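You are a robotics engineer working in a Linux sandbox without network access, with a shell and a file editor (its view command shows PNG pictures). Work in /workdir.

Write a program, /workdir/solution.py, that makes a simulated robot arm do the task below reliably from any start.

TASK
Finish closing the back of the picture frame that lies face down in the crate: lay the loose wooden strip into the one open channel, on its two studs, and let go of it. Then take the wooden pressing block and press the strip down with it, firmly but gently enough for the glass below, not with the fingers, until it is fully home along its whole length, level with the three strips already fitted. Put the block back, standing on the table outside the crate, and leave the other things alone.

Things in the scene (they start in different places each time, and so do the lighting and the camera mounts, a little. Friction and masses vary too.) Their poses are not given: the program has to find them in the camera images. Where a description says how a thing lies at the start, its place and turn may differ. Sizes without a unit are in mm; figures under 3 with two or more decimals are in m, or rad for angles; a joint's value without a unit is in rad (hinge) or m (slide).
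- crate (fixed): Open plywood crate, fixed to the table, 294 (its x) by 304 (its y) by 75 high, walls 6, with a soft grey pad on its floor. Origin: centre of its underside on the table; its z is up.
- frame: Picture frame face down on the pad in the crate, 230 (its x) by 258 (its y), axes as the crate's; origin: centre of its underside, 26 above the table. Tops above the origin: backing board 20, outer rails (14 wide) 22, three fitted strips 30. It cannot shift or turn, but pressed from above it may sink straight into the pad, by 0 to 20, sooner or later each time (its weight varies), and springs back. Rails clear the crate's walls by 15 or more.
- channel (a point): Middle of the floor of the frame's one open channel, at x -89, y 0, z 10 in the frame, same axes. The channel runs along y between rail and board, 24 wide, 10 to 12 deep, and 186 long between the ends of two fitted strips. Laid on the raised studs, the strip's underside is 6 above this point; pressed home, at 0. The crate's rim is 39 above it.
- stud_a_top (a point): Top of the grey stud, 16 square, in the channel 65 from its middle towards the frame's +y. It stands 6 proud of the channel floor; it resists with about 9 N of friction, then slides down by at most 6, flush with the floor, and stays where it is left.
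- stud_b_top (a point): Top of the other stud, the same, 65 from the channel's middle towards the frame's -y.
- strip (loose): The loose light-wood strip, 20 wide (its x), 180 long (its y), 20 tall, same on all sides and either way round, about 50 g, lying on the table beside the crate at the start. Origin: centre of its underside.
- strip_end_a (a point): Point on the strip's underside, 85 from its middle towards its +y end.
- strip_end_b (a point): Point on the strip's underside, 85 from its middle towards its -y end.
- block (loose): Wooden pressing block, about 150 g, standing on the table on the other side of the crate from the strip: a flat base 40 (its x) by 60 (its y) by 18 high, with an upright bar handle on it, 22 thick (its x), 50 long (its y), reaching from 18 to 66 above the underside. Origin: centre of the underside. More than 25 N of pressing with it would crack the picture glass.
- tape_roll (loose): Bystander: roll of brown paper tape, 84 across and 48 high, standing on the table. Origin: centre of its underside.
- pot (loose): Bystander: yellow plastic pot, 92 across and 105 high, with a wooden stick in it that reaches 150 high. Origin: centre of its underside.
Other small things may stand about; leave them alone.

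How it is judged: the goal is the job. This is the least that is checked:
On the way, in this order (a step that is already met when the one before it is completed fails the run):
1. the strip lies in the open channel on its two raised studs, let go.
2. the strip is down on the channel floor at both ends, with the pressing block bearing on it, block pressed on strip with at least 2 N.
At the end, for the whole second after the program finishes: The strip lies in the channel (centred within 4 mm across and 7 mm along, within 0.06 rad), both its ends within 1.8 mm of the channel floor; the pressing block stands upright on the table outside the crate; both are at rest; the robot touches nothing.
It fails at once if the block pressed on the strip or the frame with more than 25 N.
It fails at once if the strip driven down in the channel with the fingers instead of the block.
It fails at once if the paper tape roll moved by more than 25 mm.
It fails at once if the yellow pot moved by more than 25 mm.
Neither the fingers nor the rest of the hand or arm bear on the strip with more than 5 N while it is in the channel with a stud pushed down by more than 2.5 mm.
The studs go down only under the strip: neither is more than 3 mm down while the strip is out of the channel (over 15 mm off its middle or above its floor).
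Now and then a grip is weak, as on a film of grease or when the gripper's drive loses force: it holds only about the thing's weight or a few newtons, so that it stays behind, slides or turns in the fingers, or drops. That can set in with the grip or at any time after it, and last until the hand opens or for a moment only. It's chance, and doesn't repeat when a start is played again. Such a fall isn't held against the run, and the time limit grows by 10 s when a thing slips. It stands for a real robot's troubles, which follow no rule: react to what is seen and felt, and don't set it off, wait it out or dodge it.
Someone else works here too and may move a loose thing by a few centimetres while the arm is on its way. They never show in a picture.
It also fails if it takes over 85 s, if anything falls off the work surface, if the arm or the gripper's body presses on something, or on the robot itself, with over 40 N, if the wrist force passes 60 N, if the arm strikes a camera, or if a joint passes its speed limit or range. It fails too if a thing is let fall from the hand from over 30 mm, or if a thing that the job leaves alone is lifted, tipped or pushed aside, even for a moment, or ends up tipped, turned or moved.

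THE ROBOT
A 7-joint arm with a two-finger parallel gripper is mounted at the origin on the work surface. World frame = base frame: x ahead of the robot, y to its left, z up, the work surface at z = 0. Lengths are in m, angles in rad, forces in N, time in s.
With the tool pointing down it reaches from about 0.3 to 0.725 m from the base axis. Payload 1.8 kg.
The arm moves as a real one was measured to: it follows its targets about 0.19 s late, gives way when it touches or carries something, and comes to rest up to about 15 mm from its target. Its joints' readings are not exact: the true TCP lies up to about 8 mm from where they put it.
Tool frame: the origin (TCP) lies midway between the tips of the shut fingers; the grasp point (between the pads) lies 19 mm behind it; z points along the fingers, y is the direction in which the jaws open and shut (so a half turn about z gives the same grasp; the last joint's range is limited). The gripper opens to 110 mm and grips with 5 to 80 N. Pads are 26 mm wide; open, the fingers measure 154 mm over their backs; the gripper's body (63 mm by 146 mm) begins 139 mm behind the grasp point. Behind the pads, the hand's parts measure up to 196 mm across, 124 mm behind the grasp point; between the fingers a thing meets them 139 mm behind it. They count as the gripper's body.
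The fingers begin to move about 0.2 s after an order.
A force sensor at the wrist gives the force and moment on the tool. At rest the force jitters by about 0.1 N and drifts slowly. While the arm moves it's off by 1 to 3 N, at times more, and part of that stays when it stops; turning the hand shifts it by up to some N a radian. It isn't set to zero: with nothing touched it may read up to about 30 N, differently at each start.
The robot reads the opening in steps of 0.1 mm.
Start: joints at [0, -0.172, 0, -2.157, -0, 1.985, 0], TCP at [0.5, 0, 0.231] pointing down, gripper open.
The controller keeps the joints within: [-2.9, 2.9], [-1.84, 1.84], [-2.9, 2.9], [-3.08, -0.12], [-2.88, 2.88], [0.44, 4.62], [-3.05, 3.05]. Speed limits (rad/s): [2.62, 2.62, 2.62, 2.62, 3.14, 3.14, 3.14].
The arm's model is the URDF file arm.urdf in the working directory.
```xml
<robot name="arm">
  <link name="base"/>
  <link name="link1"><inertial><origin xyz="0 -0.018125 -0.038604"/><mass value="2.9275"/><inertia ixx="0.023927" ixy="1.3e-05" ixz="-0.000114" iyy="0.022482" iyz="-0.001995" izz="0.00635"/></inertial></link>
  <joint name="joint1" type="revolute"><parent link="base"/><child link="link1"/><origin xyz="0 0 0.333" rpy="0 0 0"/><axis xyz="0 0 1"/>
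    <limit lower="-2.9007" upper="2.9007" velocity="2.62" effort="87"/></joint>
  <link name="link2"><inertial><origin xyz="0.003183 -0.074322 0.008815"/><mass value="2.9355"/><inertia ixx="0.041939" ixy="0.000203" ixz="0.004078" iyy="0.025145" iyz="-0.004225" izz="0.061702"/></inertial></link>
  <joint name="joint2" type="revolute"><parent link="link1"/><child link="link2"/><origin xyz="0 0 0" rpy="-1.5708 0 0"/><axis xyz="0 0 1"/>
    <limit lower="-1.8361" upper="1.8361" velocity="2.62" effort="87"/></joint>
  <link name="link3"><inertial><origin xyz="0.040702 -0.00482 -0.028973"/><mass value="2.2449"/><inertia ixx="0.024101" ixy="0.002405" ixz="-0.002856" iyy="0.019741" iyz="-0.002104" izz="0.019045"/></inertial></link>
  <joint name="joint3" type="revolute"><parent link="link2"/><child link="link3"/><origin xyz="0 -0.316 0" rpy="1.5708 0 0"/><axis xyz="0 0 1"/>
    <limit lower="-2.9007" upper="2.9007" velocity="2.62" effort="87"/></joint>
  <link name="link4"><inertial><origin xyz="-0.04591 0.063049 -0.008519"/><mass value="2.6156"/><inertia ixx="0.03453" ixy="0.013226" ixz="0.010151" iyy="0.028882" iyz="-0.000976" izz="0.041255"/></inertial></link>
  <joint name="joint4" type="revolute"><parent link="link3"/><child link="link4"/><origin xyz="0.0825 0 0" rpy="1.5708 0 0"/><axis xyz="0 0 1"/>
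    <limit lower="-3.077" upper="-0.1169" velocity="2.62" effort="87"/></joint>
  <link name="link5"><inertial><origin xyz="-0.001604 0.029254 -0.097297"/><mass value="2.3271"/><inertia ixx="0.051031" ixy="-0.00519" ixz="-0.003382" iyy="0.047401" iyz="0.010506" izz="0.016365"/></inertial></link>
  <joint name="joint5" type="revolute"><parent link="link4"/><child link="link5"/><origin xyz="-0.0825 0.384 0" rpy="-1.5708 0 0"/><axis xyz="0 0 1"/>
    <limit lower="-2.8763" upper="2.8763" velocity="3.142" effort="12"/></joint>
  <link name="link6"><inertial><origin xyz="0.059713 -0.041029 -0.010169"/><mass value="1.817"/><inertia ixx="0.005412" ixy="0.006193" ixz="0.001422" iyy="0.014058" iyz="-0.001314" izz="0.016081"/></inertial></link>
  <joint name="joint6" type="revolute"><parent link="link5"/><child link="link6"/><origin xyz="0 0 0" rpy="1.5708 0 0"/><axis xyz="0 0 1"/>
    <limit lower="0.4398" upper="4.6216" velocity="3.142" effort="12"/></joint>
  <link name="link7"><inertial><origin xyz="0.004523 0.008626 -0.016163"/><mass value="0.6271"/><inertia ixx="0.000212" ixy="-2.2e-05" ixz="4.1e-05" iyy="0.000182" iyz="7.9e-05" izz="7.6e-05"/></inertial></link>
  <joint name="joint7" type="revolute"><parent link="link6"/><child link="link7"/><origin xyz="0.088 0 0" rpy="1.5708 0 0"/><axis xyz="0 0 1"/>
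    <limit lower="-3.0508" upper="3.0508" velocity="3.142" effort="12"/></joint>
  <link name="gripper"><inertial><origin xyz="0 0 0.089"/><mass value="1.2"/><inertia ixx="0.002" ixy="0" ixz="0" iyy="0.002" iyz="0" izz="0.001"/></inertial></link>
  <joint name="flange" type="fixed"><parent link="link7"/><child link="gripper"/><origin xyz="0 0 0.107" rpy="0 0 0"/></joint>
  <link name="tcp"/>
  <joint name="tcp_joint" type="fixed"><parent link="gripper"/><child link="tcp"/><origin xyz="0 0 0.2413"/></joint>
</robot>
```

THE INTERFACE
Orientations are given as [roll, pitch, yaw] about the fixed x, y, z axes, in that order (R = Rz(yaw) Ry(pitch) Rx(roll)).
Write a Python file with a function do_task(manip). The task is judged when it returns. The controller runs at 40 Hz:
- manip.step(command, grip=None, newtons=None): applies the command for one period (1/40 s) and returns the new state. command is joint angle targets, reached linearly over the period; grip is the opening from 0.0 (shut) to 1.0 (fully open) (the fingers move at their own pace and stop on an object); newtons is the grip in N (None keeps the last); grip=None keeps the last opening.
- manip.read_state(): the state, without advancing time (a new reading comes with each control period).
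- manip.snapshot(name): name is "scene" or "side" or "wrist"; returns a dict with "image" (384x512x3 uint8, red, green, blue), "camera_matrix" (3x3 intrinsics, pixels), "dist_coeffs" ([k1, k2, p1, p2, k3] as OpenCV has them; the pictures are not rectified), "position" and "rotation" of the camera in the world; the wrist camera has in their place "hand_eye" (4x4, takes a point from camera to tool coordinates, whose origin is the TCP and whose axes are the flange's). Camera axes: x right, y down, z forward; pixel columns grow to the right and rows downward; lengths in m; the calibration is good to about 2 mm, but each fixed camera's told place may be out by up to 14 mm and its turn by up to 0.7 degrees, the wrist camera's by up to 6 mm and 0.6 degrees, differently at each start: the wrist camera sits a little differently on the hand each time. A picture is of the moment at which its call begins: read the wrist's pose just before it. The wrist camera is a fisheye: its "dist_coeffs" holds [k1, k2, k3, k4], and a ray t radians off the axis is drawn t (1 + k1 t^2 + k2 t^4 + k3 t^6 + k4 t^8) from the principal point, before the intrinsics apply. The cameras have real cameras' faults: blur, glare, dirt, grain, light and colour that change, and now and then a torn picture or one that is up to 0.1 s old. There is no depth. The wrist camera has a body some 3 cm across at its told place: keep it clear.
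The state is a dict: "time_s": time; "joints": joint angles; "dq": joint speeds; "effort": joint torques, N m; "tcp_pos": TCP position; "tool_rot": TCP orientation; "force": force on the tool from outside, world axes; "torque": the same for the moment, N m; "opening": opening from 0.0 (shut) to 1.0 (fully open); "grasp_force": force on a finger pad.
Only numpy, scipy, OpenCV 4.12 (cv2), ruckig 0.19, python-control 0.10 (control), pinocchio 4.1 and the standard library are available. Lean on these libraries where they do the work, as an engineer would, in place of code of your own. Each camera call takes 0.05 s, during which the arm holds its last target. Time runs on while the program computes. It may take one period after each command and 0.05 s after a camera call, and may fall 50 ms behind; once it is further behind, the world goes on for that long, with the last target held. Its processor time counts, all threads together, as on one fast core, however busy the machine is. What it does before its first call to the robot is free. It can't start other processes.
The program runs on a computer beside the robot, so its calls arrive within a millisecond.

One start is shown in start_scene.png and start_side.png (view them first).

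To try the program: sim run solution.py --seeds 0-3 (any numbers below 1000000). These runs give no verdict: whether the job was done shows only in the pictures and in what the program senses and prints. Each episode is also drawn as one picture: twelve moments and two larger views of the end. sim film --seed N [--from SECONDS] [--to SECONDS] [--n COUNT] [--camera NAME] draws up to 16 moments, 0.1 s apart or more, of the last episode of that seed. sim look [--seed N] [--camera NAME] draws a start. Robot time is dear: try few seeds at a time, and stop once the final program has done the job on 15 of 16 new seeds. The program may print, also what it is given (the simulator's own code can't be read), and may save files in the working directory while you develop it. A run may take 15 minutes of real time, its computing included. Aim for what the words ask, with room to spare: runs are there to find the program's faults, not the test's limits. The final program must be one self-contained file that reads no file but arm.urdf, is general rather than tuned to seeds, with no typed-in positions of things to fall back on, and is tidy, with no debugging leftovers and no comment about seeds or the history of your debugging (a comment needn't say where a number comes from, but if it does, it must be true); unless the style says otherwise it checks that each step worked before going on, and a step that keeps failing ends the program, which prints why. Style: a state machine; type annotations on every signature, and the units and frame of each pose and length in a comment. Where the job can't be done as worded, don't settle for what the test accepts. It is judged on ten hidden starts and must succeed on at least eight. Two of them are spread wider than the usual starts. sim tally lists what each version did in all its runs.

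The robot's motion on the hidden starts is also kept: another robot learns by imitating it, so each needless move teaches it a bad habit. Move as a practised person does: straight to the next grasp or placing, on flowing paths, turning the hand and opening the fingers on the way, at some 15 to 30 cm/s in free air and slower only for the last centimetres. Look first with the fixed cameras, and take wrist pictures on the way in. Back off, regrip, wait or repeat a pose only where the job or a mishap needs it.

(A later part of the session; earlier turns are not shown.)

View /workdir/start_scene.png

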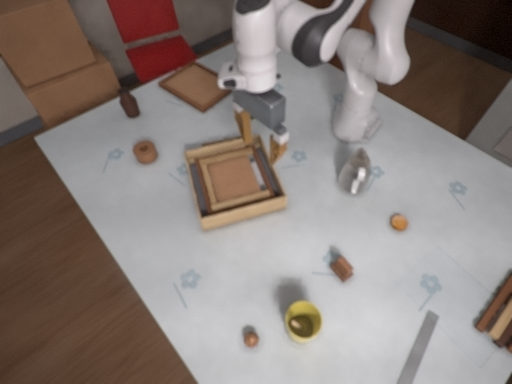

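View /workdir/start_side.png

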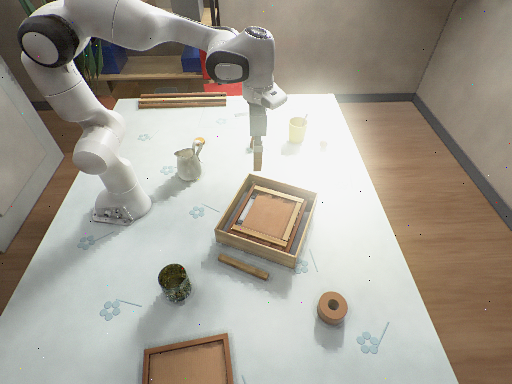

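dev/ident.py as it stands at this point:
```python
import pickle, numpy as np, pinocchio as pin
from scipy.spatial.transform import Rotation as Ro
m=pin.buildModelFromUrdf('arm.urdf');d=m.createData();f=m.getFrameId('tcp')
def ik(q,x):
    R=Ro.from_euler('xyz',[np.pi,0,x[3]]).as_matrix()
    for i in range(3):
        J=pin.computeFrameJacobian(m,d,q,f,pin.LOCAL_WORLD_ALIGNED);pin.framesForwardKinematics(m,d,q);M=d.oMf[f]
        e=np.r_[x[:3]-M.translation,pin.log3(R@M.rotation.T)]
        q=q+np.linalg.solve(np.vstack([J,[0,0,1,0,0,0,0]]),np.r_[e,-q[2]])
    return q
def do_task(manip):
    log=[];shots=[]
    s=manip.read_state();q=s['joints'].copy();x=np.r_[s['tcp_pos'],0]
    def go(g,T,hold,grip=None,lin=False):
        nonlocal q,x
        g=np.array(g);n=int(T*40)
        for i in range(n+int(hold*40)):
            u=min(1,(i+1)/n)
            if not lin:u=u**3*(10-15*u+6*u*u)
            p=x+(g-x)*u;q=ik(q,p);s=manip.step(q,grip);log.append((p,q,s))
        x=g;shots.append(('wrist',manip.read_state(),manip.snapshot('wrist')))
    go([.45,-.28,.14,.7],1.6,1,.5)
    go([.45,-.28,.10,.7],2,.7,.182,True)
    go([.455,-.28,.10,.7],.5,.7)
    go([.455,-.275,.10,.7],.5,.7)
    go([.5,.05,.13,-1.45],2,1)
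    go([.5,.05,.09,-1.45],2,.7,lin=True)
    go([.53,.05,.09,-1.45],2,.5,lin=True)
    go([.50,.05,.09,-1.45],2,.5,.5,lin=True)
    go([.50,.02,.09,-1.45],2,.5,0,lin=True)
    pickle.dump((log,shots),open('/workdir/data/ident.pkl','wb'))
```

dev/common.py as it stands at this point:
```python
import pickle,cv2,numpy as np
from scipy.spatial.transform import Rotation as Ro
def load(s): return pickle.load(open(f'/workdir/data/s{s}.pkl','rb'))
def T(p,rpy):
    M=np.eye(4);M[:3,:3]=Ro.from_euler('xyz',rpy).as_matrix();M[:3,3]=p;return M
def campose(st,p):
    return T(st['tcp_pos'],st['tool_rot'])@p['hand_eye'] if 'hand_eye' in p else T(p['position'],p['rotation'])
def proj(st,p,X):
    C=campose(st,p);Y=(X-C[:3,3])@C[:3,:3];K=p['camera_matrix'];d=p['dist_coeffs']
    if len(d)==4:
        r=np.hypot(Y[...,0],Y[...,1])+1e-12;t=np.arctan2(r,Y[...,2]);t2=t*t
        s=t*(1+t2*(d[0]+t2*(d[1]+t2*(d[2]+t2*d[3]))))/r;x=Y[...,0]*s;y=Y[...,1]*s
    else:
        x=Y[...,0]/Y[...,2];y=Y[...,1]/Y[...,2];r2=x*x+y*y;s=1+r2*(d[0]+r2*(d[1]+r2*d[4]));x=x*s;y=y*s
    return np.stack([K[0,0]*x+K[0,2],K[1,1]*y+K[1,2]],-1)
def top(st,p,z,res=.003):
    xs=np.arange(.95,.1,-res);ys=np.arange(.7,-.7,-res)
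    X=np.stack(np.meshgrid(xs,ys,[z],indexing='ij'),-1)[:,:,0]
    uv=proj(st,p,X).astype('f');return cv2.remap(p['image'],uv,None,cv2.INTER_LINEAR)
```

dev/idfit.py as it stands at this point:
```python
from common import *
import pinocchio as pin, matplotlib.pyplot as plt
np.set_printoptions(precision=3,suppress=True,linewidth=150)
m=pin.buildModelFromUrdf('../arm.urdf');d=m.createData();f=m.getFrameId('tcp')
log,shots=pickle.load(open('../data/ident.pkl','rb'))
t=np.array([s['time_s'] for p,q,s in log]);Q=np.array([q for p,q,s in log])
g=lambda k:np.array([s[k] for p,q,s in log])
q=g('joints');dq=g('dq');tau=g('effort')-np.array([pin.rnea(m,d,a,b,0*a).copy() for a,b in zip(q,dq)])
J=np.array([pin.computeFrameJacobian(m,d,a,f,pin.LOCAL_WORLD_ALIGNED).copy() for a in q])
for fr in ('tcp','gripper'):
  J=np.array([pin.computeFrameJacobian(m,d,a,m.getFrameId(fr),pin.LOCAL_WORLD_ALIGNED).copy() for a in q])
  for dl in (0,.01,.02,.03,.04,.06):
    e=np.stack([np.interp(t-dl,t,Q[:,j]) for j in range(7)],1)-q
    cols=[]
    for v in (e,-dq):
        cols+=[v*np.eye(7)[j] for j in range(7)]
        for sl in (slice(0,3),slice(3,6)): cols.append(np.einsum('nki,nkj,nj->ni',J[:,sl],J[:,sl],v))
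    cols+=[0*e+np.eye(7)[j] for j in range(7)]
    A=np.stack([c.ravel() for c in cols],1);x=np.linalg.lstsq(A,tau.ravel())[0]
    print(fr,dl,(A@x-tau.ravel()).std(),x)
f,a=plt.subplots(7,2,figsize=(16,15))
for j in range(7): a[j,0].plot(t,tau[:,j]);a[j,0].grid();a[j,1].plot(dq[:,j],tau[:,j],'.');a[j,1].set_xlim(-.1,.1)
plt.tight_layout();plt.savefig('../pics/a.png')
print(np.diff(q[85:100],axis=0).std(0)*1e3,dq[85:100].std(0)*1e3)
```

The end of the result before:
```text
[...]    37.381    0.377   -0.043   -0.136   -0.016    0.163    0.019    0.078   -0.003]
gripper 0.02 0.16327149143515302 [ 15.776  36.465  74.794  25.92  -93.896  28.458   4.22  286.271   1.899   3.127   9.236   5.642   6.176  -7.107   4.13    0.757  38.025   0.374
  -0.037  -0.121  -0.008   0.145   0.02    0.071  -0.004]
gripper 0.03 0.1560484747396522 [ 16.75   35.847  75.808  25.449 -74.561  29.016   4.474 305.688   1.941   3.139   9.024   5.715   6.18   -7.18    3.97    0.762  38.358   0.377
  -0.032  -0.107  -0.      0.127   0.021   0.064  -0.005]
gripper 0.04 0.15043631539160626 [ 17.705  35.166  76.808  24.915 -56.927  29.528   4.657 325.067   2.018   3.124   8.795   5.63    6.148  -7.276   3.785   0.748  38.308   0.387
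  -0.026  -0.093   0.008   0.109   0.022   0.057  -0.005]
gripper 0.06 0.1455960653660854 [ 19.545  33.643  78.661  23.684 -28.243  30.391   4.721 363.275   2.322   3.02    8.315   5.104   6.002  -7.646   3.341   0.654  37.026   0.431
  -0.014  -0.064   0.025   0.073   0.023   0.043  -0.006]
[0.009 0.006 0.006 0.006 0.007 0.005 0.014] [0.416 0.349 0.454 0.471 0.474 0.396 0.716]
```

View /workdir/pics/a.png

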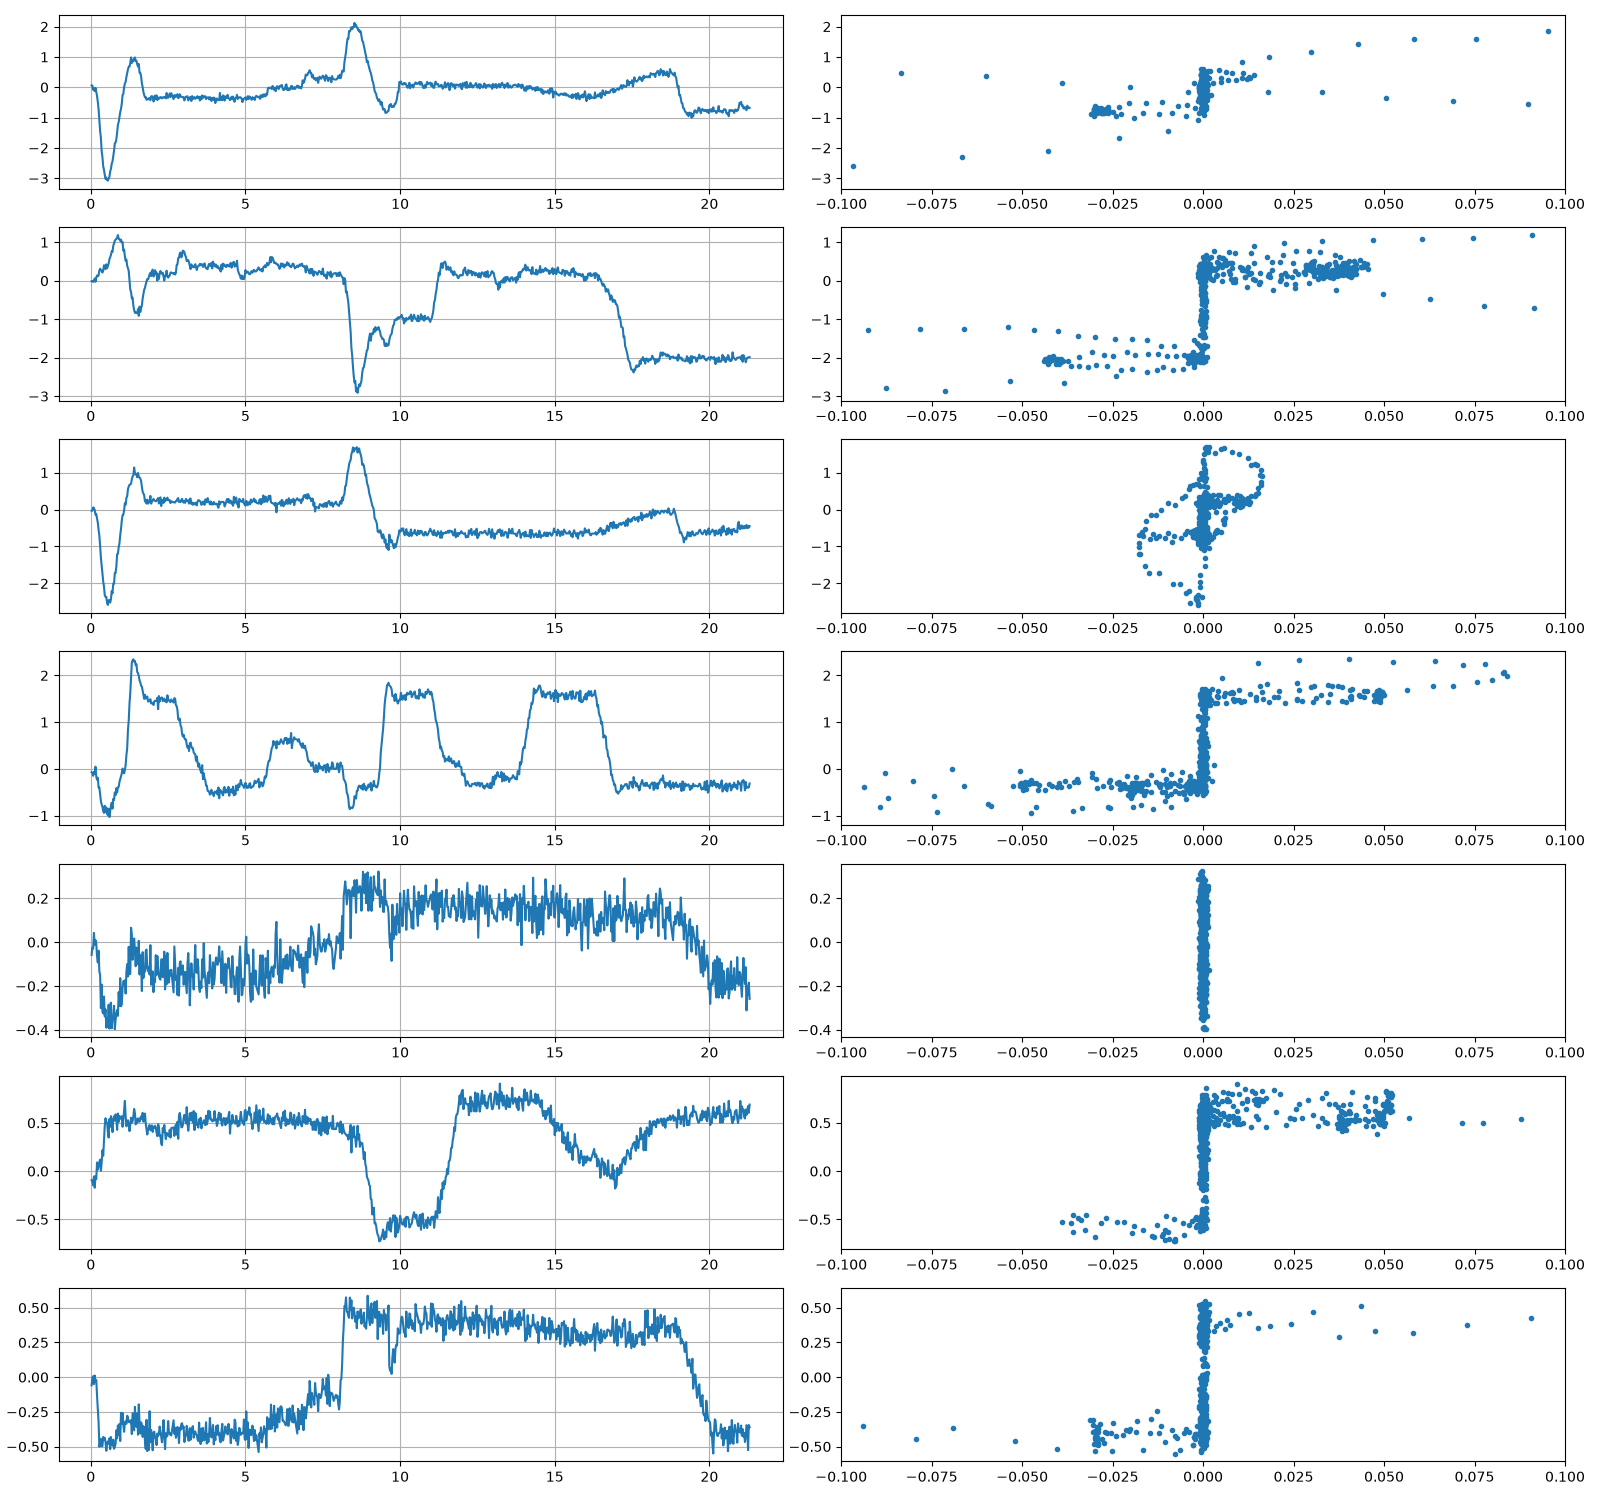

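```bash
cd /workdir/dev; cat > idfit2.py <<'E'
exec(open('idfit.py').read().split("for fr in")[0])
from scipy.optimize import least_squares
from scipy.interpolate import CubicSpline
J=np.array([pin.computeFrameJacobian(m,d,a,m.getFrameId('gripper'),pin.LOCAL_WORLD_ALIGNED).copy() for a in q])
sq=CubicSpline(t,q);sQ=CubicSpline(t,Q)
for l in (0,.005,.01,.02,.03): print(l,(sq(t-l,1)-dq).std())
for dl in (0,.01,.02,.03,.04,.05,.06,.08):
    e=sQ(t-dl)-q
    cols=[]
    for v in (e,-sq(t,1)):
        cols+=[v*np.eye(7)[j] for j in range(7)]
        for sl in (slice(0,3),slice(3,6)): cols.append(np.einsum('nki,nkj,nj->ni',J[:,sl],J[:,sl],v))
    k=(np.abs(dq).max(1)<.1)&(np.abs(sQ(t,1)).max(1)<.1)
    A=np.stack([c[k].ravel() for c in cols],1);x=np.linalg.lstsq(A,tau[k].ravel())[0]
    print(dl,(A@x-tau[k].ravel()).std(),x)
    A=np.stack([c.ravel() for c in cols],1)
    print('   nominal',(A@[40,30,50,25,35,25,10,400,15,4,6,5,5,3,2,1,37,2]-tau.ravel()).reshape(-1,7).std(0))
E
python3 idfit2.py
```

```text
0 0.0007219676399938534
0.005 0.002246893992581492
0.01 0.004448208899242072
0.02 0.008913285922363326
0.03 0.013405587095262116
0 0.0839383078573818 [  34.719   30.392   55.82    26.38  -606.99    25.626   13.276  368.87    11.776    5.953    8.905    8.502    7.636   -0.904    4.588    2.288
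   55.975    1.221]
   nominal [1.304 0.471 0.78  0.353 0.576 0.09  1.557]
0.01 0.07840530691573264 [  34.871   30.57    55.84    26.363 -600.851   25.67    13.244  370.339   11.828    5.875    8.825    8.474    7.499   -0.945    4.38     2.247
   52.455    1.226]
   nominal [1.132 0.415 0.683 0.313 0.532 0.083 1.448]
0.02 0.07345158452889038 [  35.027   30.765   55.828   26.339 -594.047   25.699   13.202  371.37    11.887    5.775    8.747    8.381    7.343   -0.989    4.16     2.198
   48.759    1.239]
   nominal [0.963 0.36  0.594 0.273 0.489 0.077 1.341]
0.03 0.06918400756137232 [  35.187   30.977   55.785   26.311 -586.653   25.714   13.152  371.989   11.952    5.653    8.669    8.221    7.17    -1.038    3.93     2.142
   44.907    1.258]
   nominal [0.8   0.305 0.516 0.233 0.446 0.072 1.235]
0.04 0.06570570096388247 [  35.349   31.202   55.713   26.277 -578.775   25.716   13.096  372.225   12.023    5.51     8.589    7.998    6.98    -1.09     3.69     2.081
   40.919    1.284]
   nominal [0.646 0.252 0.456 0.195 0.405 0.067 1.131]
0.05 0.06310419419175793 [  35.512   31.437   55.615   26.239 -570.548   25.705   13.033  372.11    12.098    5.345    8.505    7.714    6.775   -1.138    3.441    2.013
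   36.817    1.317]
   nominal [0.51  0.2   0.421 0.159 0.365 0.063 1.03 ]
0.06 0.061433304078619404 [  35.674   31.681   55.492   26.196 -562.098   25.683   12.966  371.68    12.178    5.158    8.417    7.374    6.556   -1.18     3.185    1.941
   32.62     1.355]
   nominal [0.411 0.153 0.417 0.127 0.328 0.061 0.932]
0.08 0.061100005893269374 [  35.992   32.185   55.179   26.097 -544.456   25.605   12.817  369.951   12.347    4.718    8.222    6.538    6.073   -1.229    2.65     1.78
   24.002    1.45 ]
   nominal [0.427 0.098 0.499 0.092 0.264 0.06  0.753]
```

```bash
cd /workdir/dev; cat > idfit3.py <<'E'
exec(open('idfit2.py').read().split("for l in")[0])
from scipy.signal import lfilter
tt=np.arange(0,t[-1],.001)
Qf=np.stack([np.interp(tt,np.c_[t-.02499,t].ravel()[1:],np.c_[np.r_[0,Q[:-1,j]],Q[:,j]].ravel()[1:]) for j in range(7)],1)
res=[]
for dl in np.arange(0,.12,.01):
  for lag in (1e-4,.01,.02,.03,.05,.08):
    a=np.exp(-.001/lag);F=lfilter([1-a],[1,-a],Qf-Qf[0],axis=0)+Qf[0]
    e=np.stack([np.interp(t-dl,tt,F[:,j]) for j in range(7)],1)-q
    cols=[]
    for v in (e,-dq):
        cols+=[v*np.eye(7)[j] for j in range(7) if j!=4]
        for sl in (slice(0,3),slice(3,6)): cols.append(np.einsum('nki,nkj,nj->ni',J[:,sl],J[:,sl],v))
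    A=np.stack([c.ravel() for c in cols],1);x=np.linalg.lstsq(A,tau.ravel())[0]
    r=(A@x-tau.ravel());res.append((r.std(),dl,lag,x,r.reshape(-1,7).std(0)))
for r in sorted(res,key=lambda r:r[0])[:6]:print(*r)
E
python3 idfit3.py
```

```text
0.14918716727464268 0.02 0.05 [ 18.27   33.669  74.217  23.38   31.234   4.193 378.427   3.109   2.583   8.243   3.543   6.05    3.024   0.5    35.867   0.588] [0.104 0.105 0.119 0.089 0.124 0.074 0.292]
0.14920092478293454 0.04 0.03 [ 19.065  33.13   74.872  22.966  31.346   4.087 386.731   3.115   2.687   8.259   3.204   6.086   3.054   0.483  36.881   0.59 ] [0.108 0.108 0.114 0.09  0.124 0.073 0.293]
0.14940137427632671 0.05 0.02 [ 19.323  32.963  75.066  22.84   31.376   4.043 389.284   3.124   2.722   8.265   3.129   6.099   3.063   0.476  37.199   0.593] [0.11  0.109 0.113 0.09  0.124 0.073 0.294]
0.1495526111688319 0.06 0.01 [ 19.467  32.871  75.17   22.771  31.391   4.017 390.679   3.13    2.741   8.268   3.094   6.107   3.068   0.471  37.372   0.594] [0.112 0.109 0.113 0.091 0.124 0.073 0.294]
0.14956852478176674 0.06 0.0001 [ 18.233  33.52   74.59   23.244  31.241   4.03  377.871   3.023   2.756   8.56    3.424   6.298   3.323   0.518  39.272   0.592] [0.104 0.104 0.118 0.089 0.124 0.075 0.294]
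0.14965995352469855 0.05 0.01 [ 18.143  33.569  74.54   23.28   31.228   4.03  376.937   3.019   2.752   8.575   3.442   6.306   3.334   0.52   39.328   0.592] [0.104 0.104 0.118 0.089 0.124 0.075 0.294]
```

```bash
cd /workdir/dev; cat > standin.py <<'E'
import numpy as np, pinocchio as pin
m=pin.buildModelFromUrdf('/workdir/arm.urdf');d=m.createData();FG=m.getFrameId('gripper');FT=m.getFrameId('tcp')
FR=np.array([.55,1.15,.48,.97,.7,.55,.4])
class Plant:
    def __init__(s,fr=FR,bias=(-.2,-.88,-.27,.6,0,.03,0),delay=.06,damp=1.,q=None):
        s.q=np.array([0,-.1714,0,-2.1564,0,1.9854,0]) if q is None else q.copy();s.v=np.zeros(7);s.fr=fr;s.b=np.array(bias);s.h=.00625;s.damp=damp
        s.buf=[s.q.copy()]*int(round(delay/s.h));s.last=s.q.copy()
    def step(s,c):
        J=pin.computeFrameJacobian(m,d,s.q,FG,pin.LOCAL_WORLD_ALIGNED);M=pin.crba(m,d,s.q);M=np.triu(M)+np.triu(M,1).T+np.diag([.195]*4+[.074]*3)
        K=np.diag([38,30,52,25,35,25,11.])+J.T@np.diag([390]*3+[14]*3)@J;D=s.damp*(np.diag([4.7,8,6.5,6,3,2.8,1.8])+J.T@np.diag([33]*3+[1.4]*3)@J)
        A=M+s.h*D
        for i in range(4):
            s.buf.append(s.last+(c-s.last)*(i+1)/4);u=s.buf.pop(0)
            r=M@s.v+s.h*(K@(u-s.q)-s.b);v=s.v.copy()
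            for it in range(6):
                for j in range(7):
                    x=r[j]-A[j]@v+A[j,j]*v[j];f=s.h*s.fr[j]
                    v[j]=(x-f if x>f else x+f if x<-f else 0)/A[j,j]
            s.v=v;s.q=s.q+s.h*v
        s.last=c.copy();return s.q,s.v
if __name__=='__main__':
    import pickle,matplotlib.pyplot as plt
    log,_=pickle.load(open('../data/ident.pkl','rb'));P=Plant();o=[];t=0
    for p,q,s in log:
        while s['time_s']-t>.03:P.step(P.last);t+=.025
        o.append(P.step(q)[0]);t=s['time_s']
    Q=np.array([q for p,q,s in log]);q=np.array([s['joints'] for p,_,s in log])
    f,a=plt.subplots(7,figsize=(14,12))
    for j in range(7):a[j].plot((q-Q)[:,j]*1e3);a[j].plot((np.array(o)-Q)[:,j]*1e3)
    plt.tight_layout();plt.savefig('../pics/a.png')
E
python3 standin.py
```

View /workdir/pics/a.png

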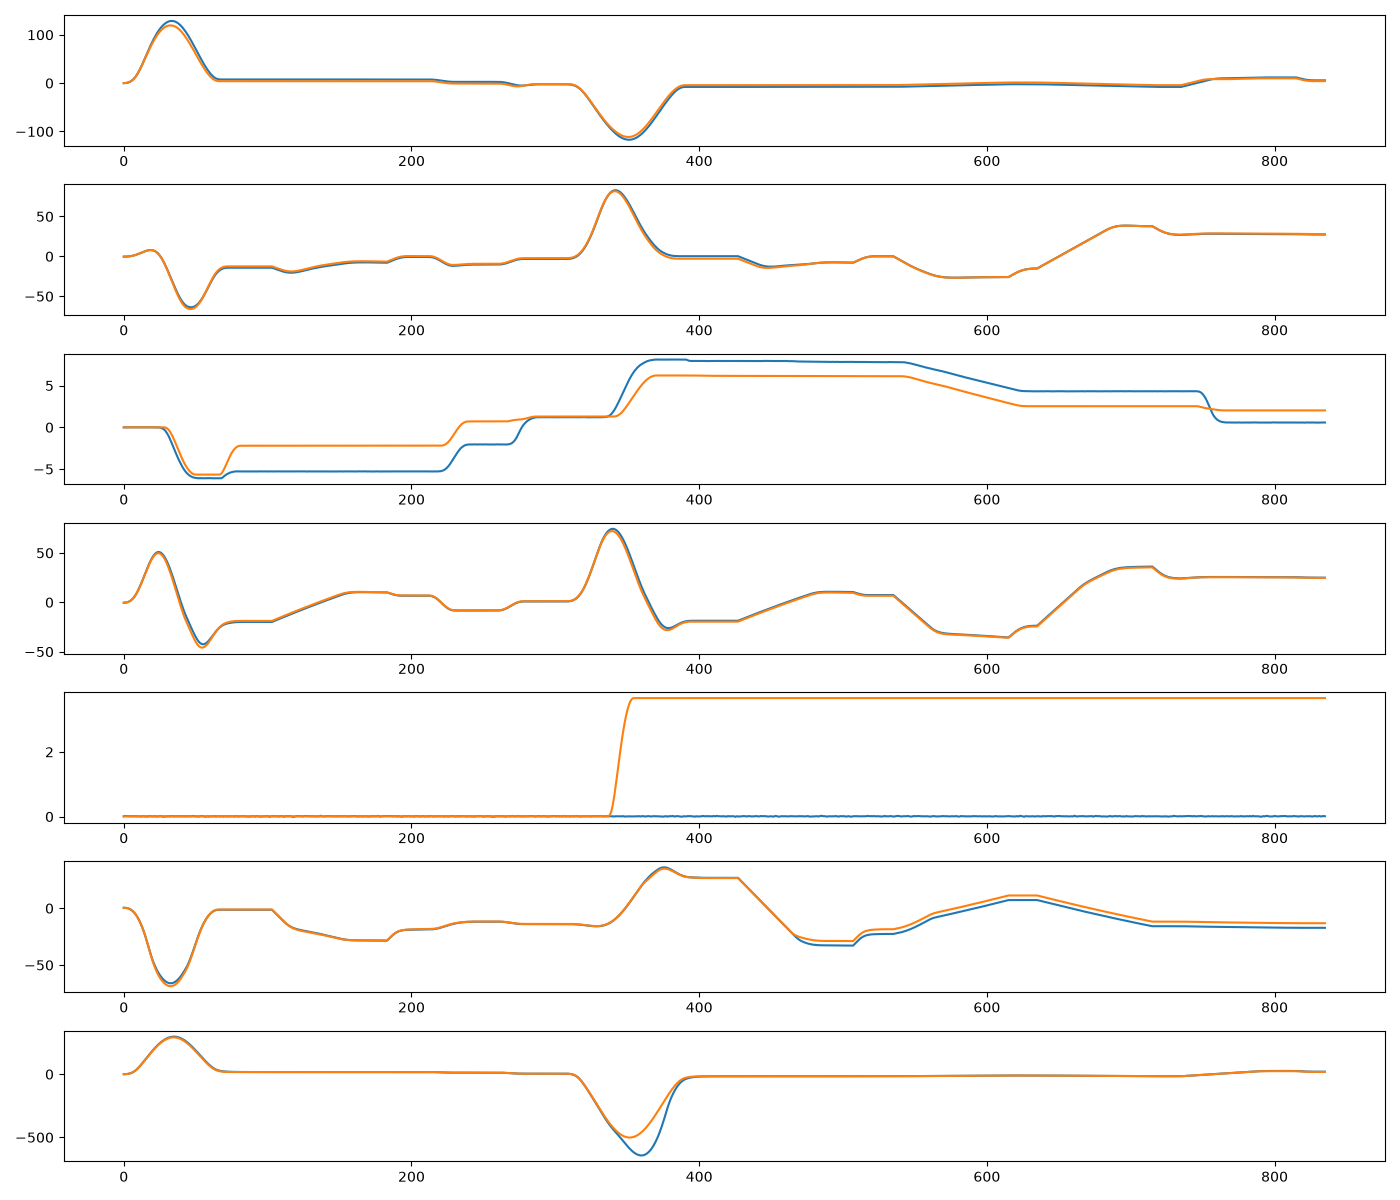

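```bash
cd /workdir/dev; sed -i 's/A=np.stack(\[c.ravel() for c in cols\],1);x=np.linalg.lstsq(A,tau.ravel())\[0\]/k=(t<8.3)|(t>10.3);A=np.stack([c[k].ravel() for c in cols],1);x=np.linalg.lstsq(A,tau[k].ravel())[0]/; s/r=(A@x-tau.ravel())/r=(A@x-tau[k].ravel())/' idfit3.py; python3 idfit3.py | head -3
sed -i 's/\[38,30,52,25,35,25,11.\]/[40,30,50,25,35,25,10.]/; s/\[390\]\*3+\[14\]/[400]*3+[15]/; s/\[4.7,8,6.5,6,3,2.8,1.8\]/[4,6,5,5,3,2,1.]/; s/\[33\]\*3+\[1.4\]/[37]*3+[2]/; s/.97,.7,/.97,.85,/' standin.py
cat > tune.py <<'E'
import os;os.environ['OMP_NUM_THREADS']='1'
from standin import *
os.chdir('/workdir');import sys;sys.path.insert(0,'dev')
from ident import ik
def mj(u):u=np.clip(u,0,1);return u**3*(10-15*u+6*u*u)
t=np.arange(0,9,.025)
segs=[(0,1.8,[-.03,-.28,0,.7]),(.5,1.8,[0,0,-.17,0]),(1.8,.6,[.004,.003,0,.02]),(2.1,1.1,[0,0,-.05,0]),(3.7,1.1,[0,0,.11,0]),(4.3,2,[.04,.33,0,-1.9]),(5.7,1,[0,0,-.045,0]),(6.5,.5,[-.003,-.003,0,.015]),(7.1,.4,[.001,.001,0,-.005]),(7,2,[0,0,-.025,0])]
X=np.array([.5,0,.231,0])+sum(mj((t-a)/b)[:,None]*np.array(c) for a,b,c in segs)
q=Plant().q;Q=[]
for x in X:q=ik(q,x);Q.append(q)
Q=np.array(Q);V=np.gradient(Q,.025,axis=0);A=np.gradient(V,.025,axis=0)
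KI=[];FF=[];JT=[];KK=[]
for q,v,a in zip(Q,V,A):
    J=pin.computeFrameJacobian(m,d,q,FG,pin.LOCAL_WORLD_ALIGNED).copy();M=pin.crba(m,d,q);M=np.triu(M)+np.triu(M,1).T
    K=np.diag([40,30,50,25,35,25,10.])+J.T@np.diag([400]*3+[15]*3)@J;D=np.diag([4,6,5,5,3,2,1.])+J.T@np.diag([37]*3+[2]*3)@J
    KK.append(K);KI.append(np.linalg.inv(K));FF.append(D@v+M@a);JT.append(pin.computeFrameJacobian(m,d,q,FT,pin.LOCAL_WORLD_ALIGNED).copy())
B=np.array([-.2,-.88,-.27,.6,0,.03,0])
def run(p,seed):
    r=np.random.default_rng(seed);P=Plant(FR*r.uniform(.75,1.3,7),B*r.uniform(-1,1,7),r.uniform(.055,.075),r.uniform(.95,1.05))
    kp,kd,ki,c,v0,ce,e0,ks=p;I=np.zeros(7);q,v=P.q,P.v;E=[];U=[]
    for k in range(len(t)):
        i=max(k-4,0);i2=max(k-3,0);e=.6*Q[i]+.4*Q[i2]-q;ev=.6*V[i]+.4*V[i2]-v
        I+=.025*(ki*KK[k]@e+ks*FR*np.tanh(e/e0))
        u=KI[k]@(FR*np.clip(c*np.tanh(V[k]/v0)+ce*np.tanh(e/e0),-1.3,1.3)+I)+kp*e+kd*ev
        q,v=P.step(Q[k]+KI[k]@FF[k]+u);E.append(JT[k]@e);U.append(v-V[i2])
    return np.array(E),np.array(U)
w=np.where(((t>2.7)&(t<3.7))|(t>7.2),1,.08)
def cost(p):
    c=0
    for s in range(4):
        E,U=run(p,s);c+=np.sqrt((w*((E*[1,1,.6,.03,.05,.1])**2).sum(1)).sum()/w.sum())*1e3+np.diff(U,axis=0).std()*60
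    return c/4
if __name__=='__main__':
    from multiprocessing import Pool
    mu=np.log([1,.05,2,.8,.005,.3,.002,.5]);sg=np.ones(8)*.5
    with Pool(4) as pl:
        for it in range(12):
            S=mu+sg*np.random.randn(32,8);C=np.array(pl.map(cost,np.exp(S)));b=S[np.argsort(C)[:7]];sg=.6*sg+.4*np.sqrt(((b-mu)**2).mean(0));mu=b.mean(0);print(C.min(),np.exp(mu).round(4))
    import matplotlib.pyplot as plt
    f,a=plt.subplots(4,2,figsize=(14,12))
    for s in range(4):
        E,U=run(np.exp(mu),s+10);a[s,0].plot(t,E[:,:3]*1e3);a[s,1].plot(t,E[:,3:]*1e3);a[s,0].grid()
    plt.tight_layout();plt.savefig('pics/a.png')
E
time python3 tune.py
```

View /workdir/pics/a.png

```text
0.06527083223614863 0.04 0.03 [ 35.534  30.239  56.257  26.313  25.135  12.555 385.008  12.157   4.527   6.908   5.385   6.412   2.236   1.625  35.915   1.499] [0.064 0.064 0.063 0.072 0.064 0.06  0.06 ]
0.06545251013573193 0.05 0.02 [ 35.71   30.109  56.471  26.2    25.184  12.657 387.207  12.126   4.555   6.919   5.453   6.427   2.246   1.641  36.205   1.494] [0.064 0.064 0.063 0.072 0.064 0.06  0.059]
0.06562811304887704 0.06 0.01 [ 35.807  30.038  56.588  26.138  25.21   12.712 388.408  12.11    4.571   6.925   5.497   6.436   2.252   1.65   36.363   1.492] [0.065 0.064 0.063 0.072 0.064 0.06  0.059]
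0.8536906361682701 [0.7523 0.0534 1.6022 0.6581 0.0057 0.1844 0.0027 0.4503]
0.790319284943689 [0.6622 0.0627 1.3502 0.9288 0.0061 0.1233 0.0038 0.4084]
0.7355395346384757 [0.8443 0.0676 1.5262 0.876  0.006  0.1096 0.0043 0.5321]
0.7297031444608915 [0.8206 0.0656 1.2917 0.8793 0.0044 0.1149 0.0051 0.4705]
0.6993024052501161 [0.9185 0.0679 1.4519 0.8482 0.0037 0.1048 0.005  0.5406]
0.6700527964988978 [0.858  0.0675 1.3919 0.9193 0.0029 0.1054 0.005  0.4419]
0.6836291446700422 [1.0084 0.0779 1.1871 0.9531 0.0027 0.1187 0.0062 0.5292]
0.6594838311266921 [1.1633 0.0758 1.363  0.9531 0.0022 0.092  0.007  0.5038]
0.6532578812515255 [1.2579 0.0675 1.102  0.9389 0.0018 0.0865 0.0081 0.4425]
0.643893900147456 [1.303  0.0667 0.9646 0.9442 0.0016 0.0749 0.0094 0.3348]
0.6389387012464147 [1.262  0.0672 1.053  0.9504 0.0014 0.0805 0.0116 0.3496]
0.6380387899321694 [1.2594 0.0694 1.1498 0.9493 0.0014 0.0713 0.0103 0.3476]

real	0m58.193s
user	3m44.998s
sys	0m0.131s
```

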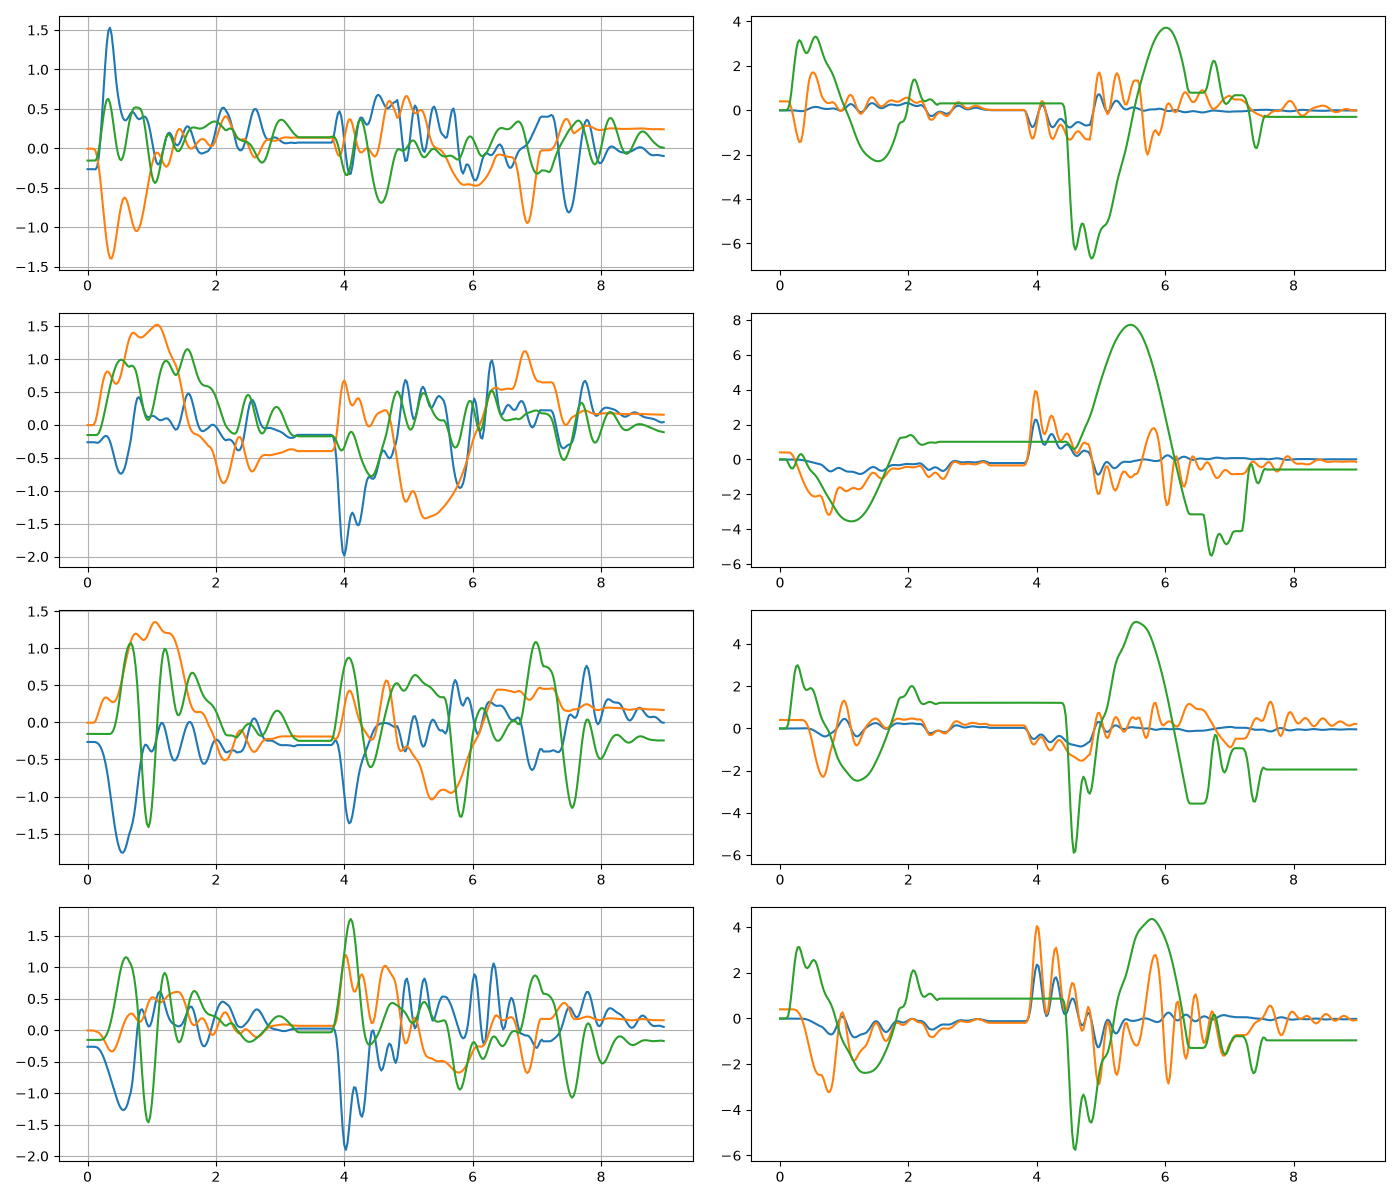

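```bash
cd /workdir/dev; python3 - <<'E'
from common import *
import matplotlib.pyplot as plt
f,a=plt.subplots(3,figsize=(16,18))
for ax,s in zip(a,(11,4,17)):
    n,st,p=load(s)['shots'][2];im=(p['image']/2+load(s)['shots'][5][2]['image']/2);ax.imshow(np.clip(im/np.percentile(im,97),0,1),interpolation='bicubic');ax.set_xlim(130,400);ax.set_ylim(285,195)
    M=T(st['tcp_pos'],st['tool_rot'])
    for sg in(-1,1):
        for x in (-.013,.013):
            X=np.array([[x,sg*.055,-z] for z in np.arange(0,.13,.02)]);uv=proj(st,p,X@M[:3,:3].T+M[:3,3]);ax.plot(*uv.T,'r.')
        X=np.array([[.013,sg*(.055+z*.25),-z] for z in np.arange(0,.13,.02)]);uv=proj(st,p,X@M[:3,:3].T+M[:3,3]);ax.plot(*uv.T,'c.')
    X=np.array([[.0315,y,-.158] for y in np.arange(-.07,.071,.01)]);uv=proj(st,p,X@M[:3,:3].T+M[:3,3]);ax.plot(*uv.T,'g.')
plt.tight_layout();plt.savefig('../pics/a.png')
E
```

View /workdir/pics/a.png

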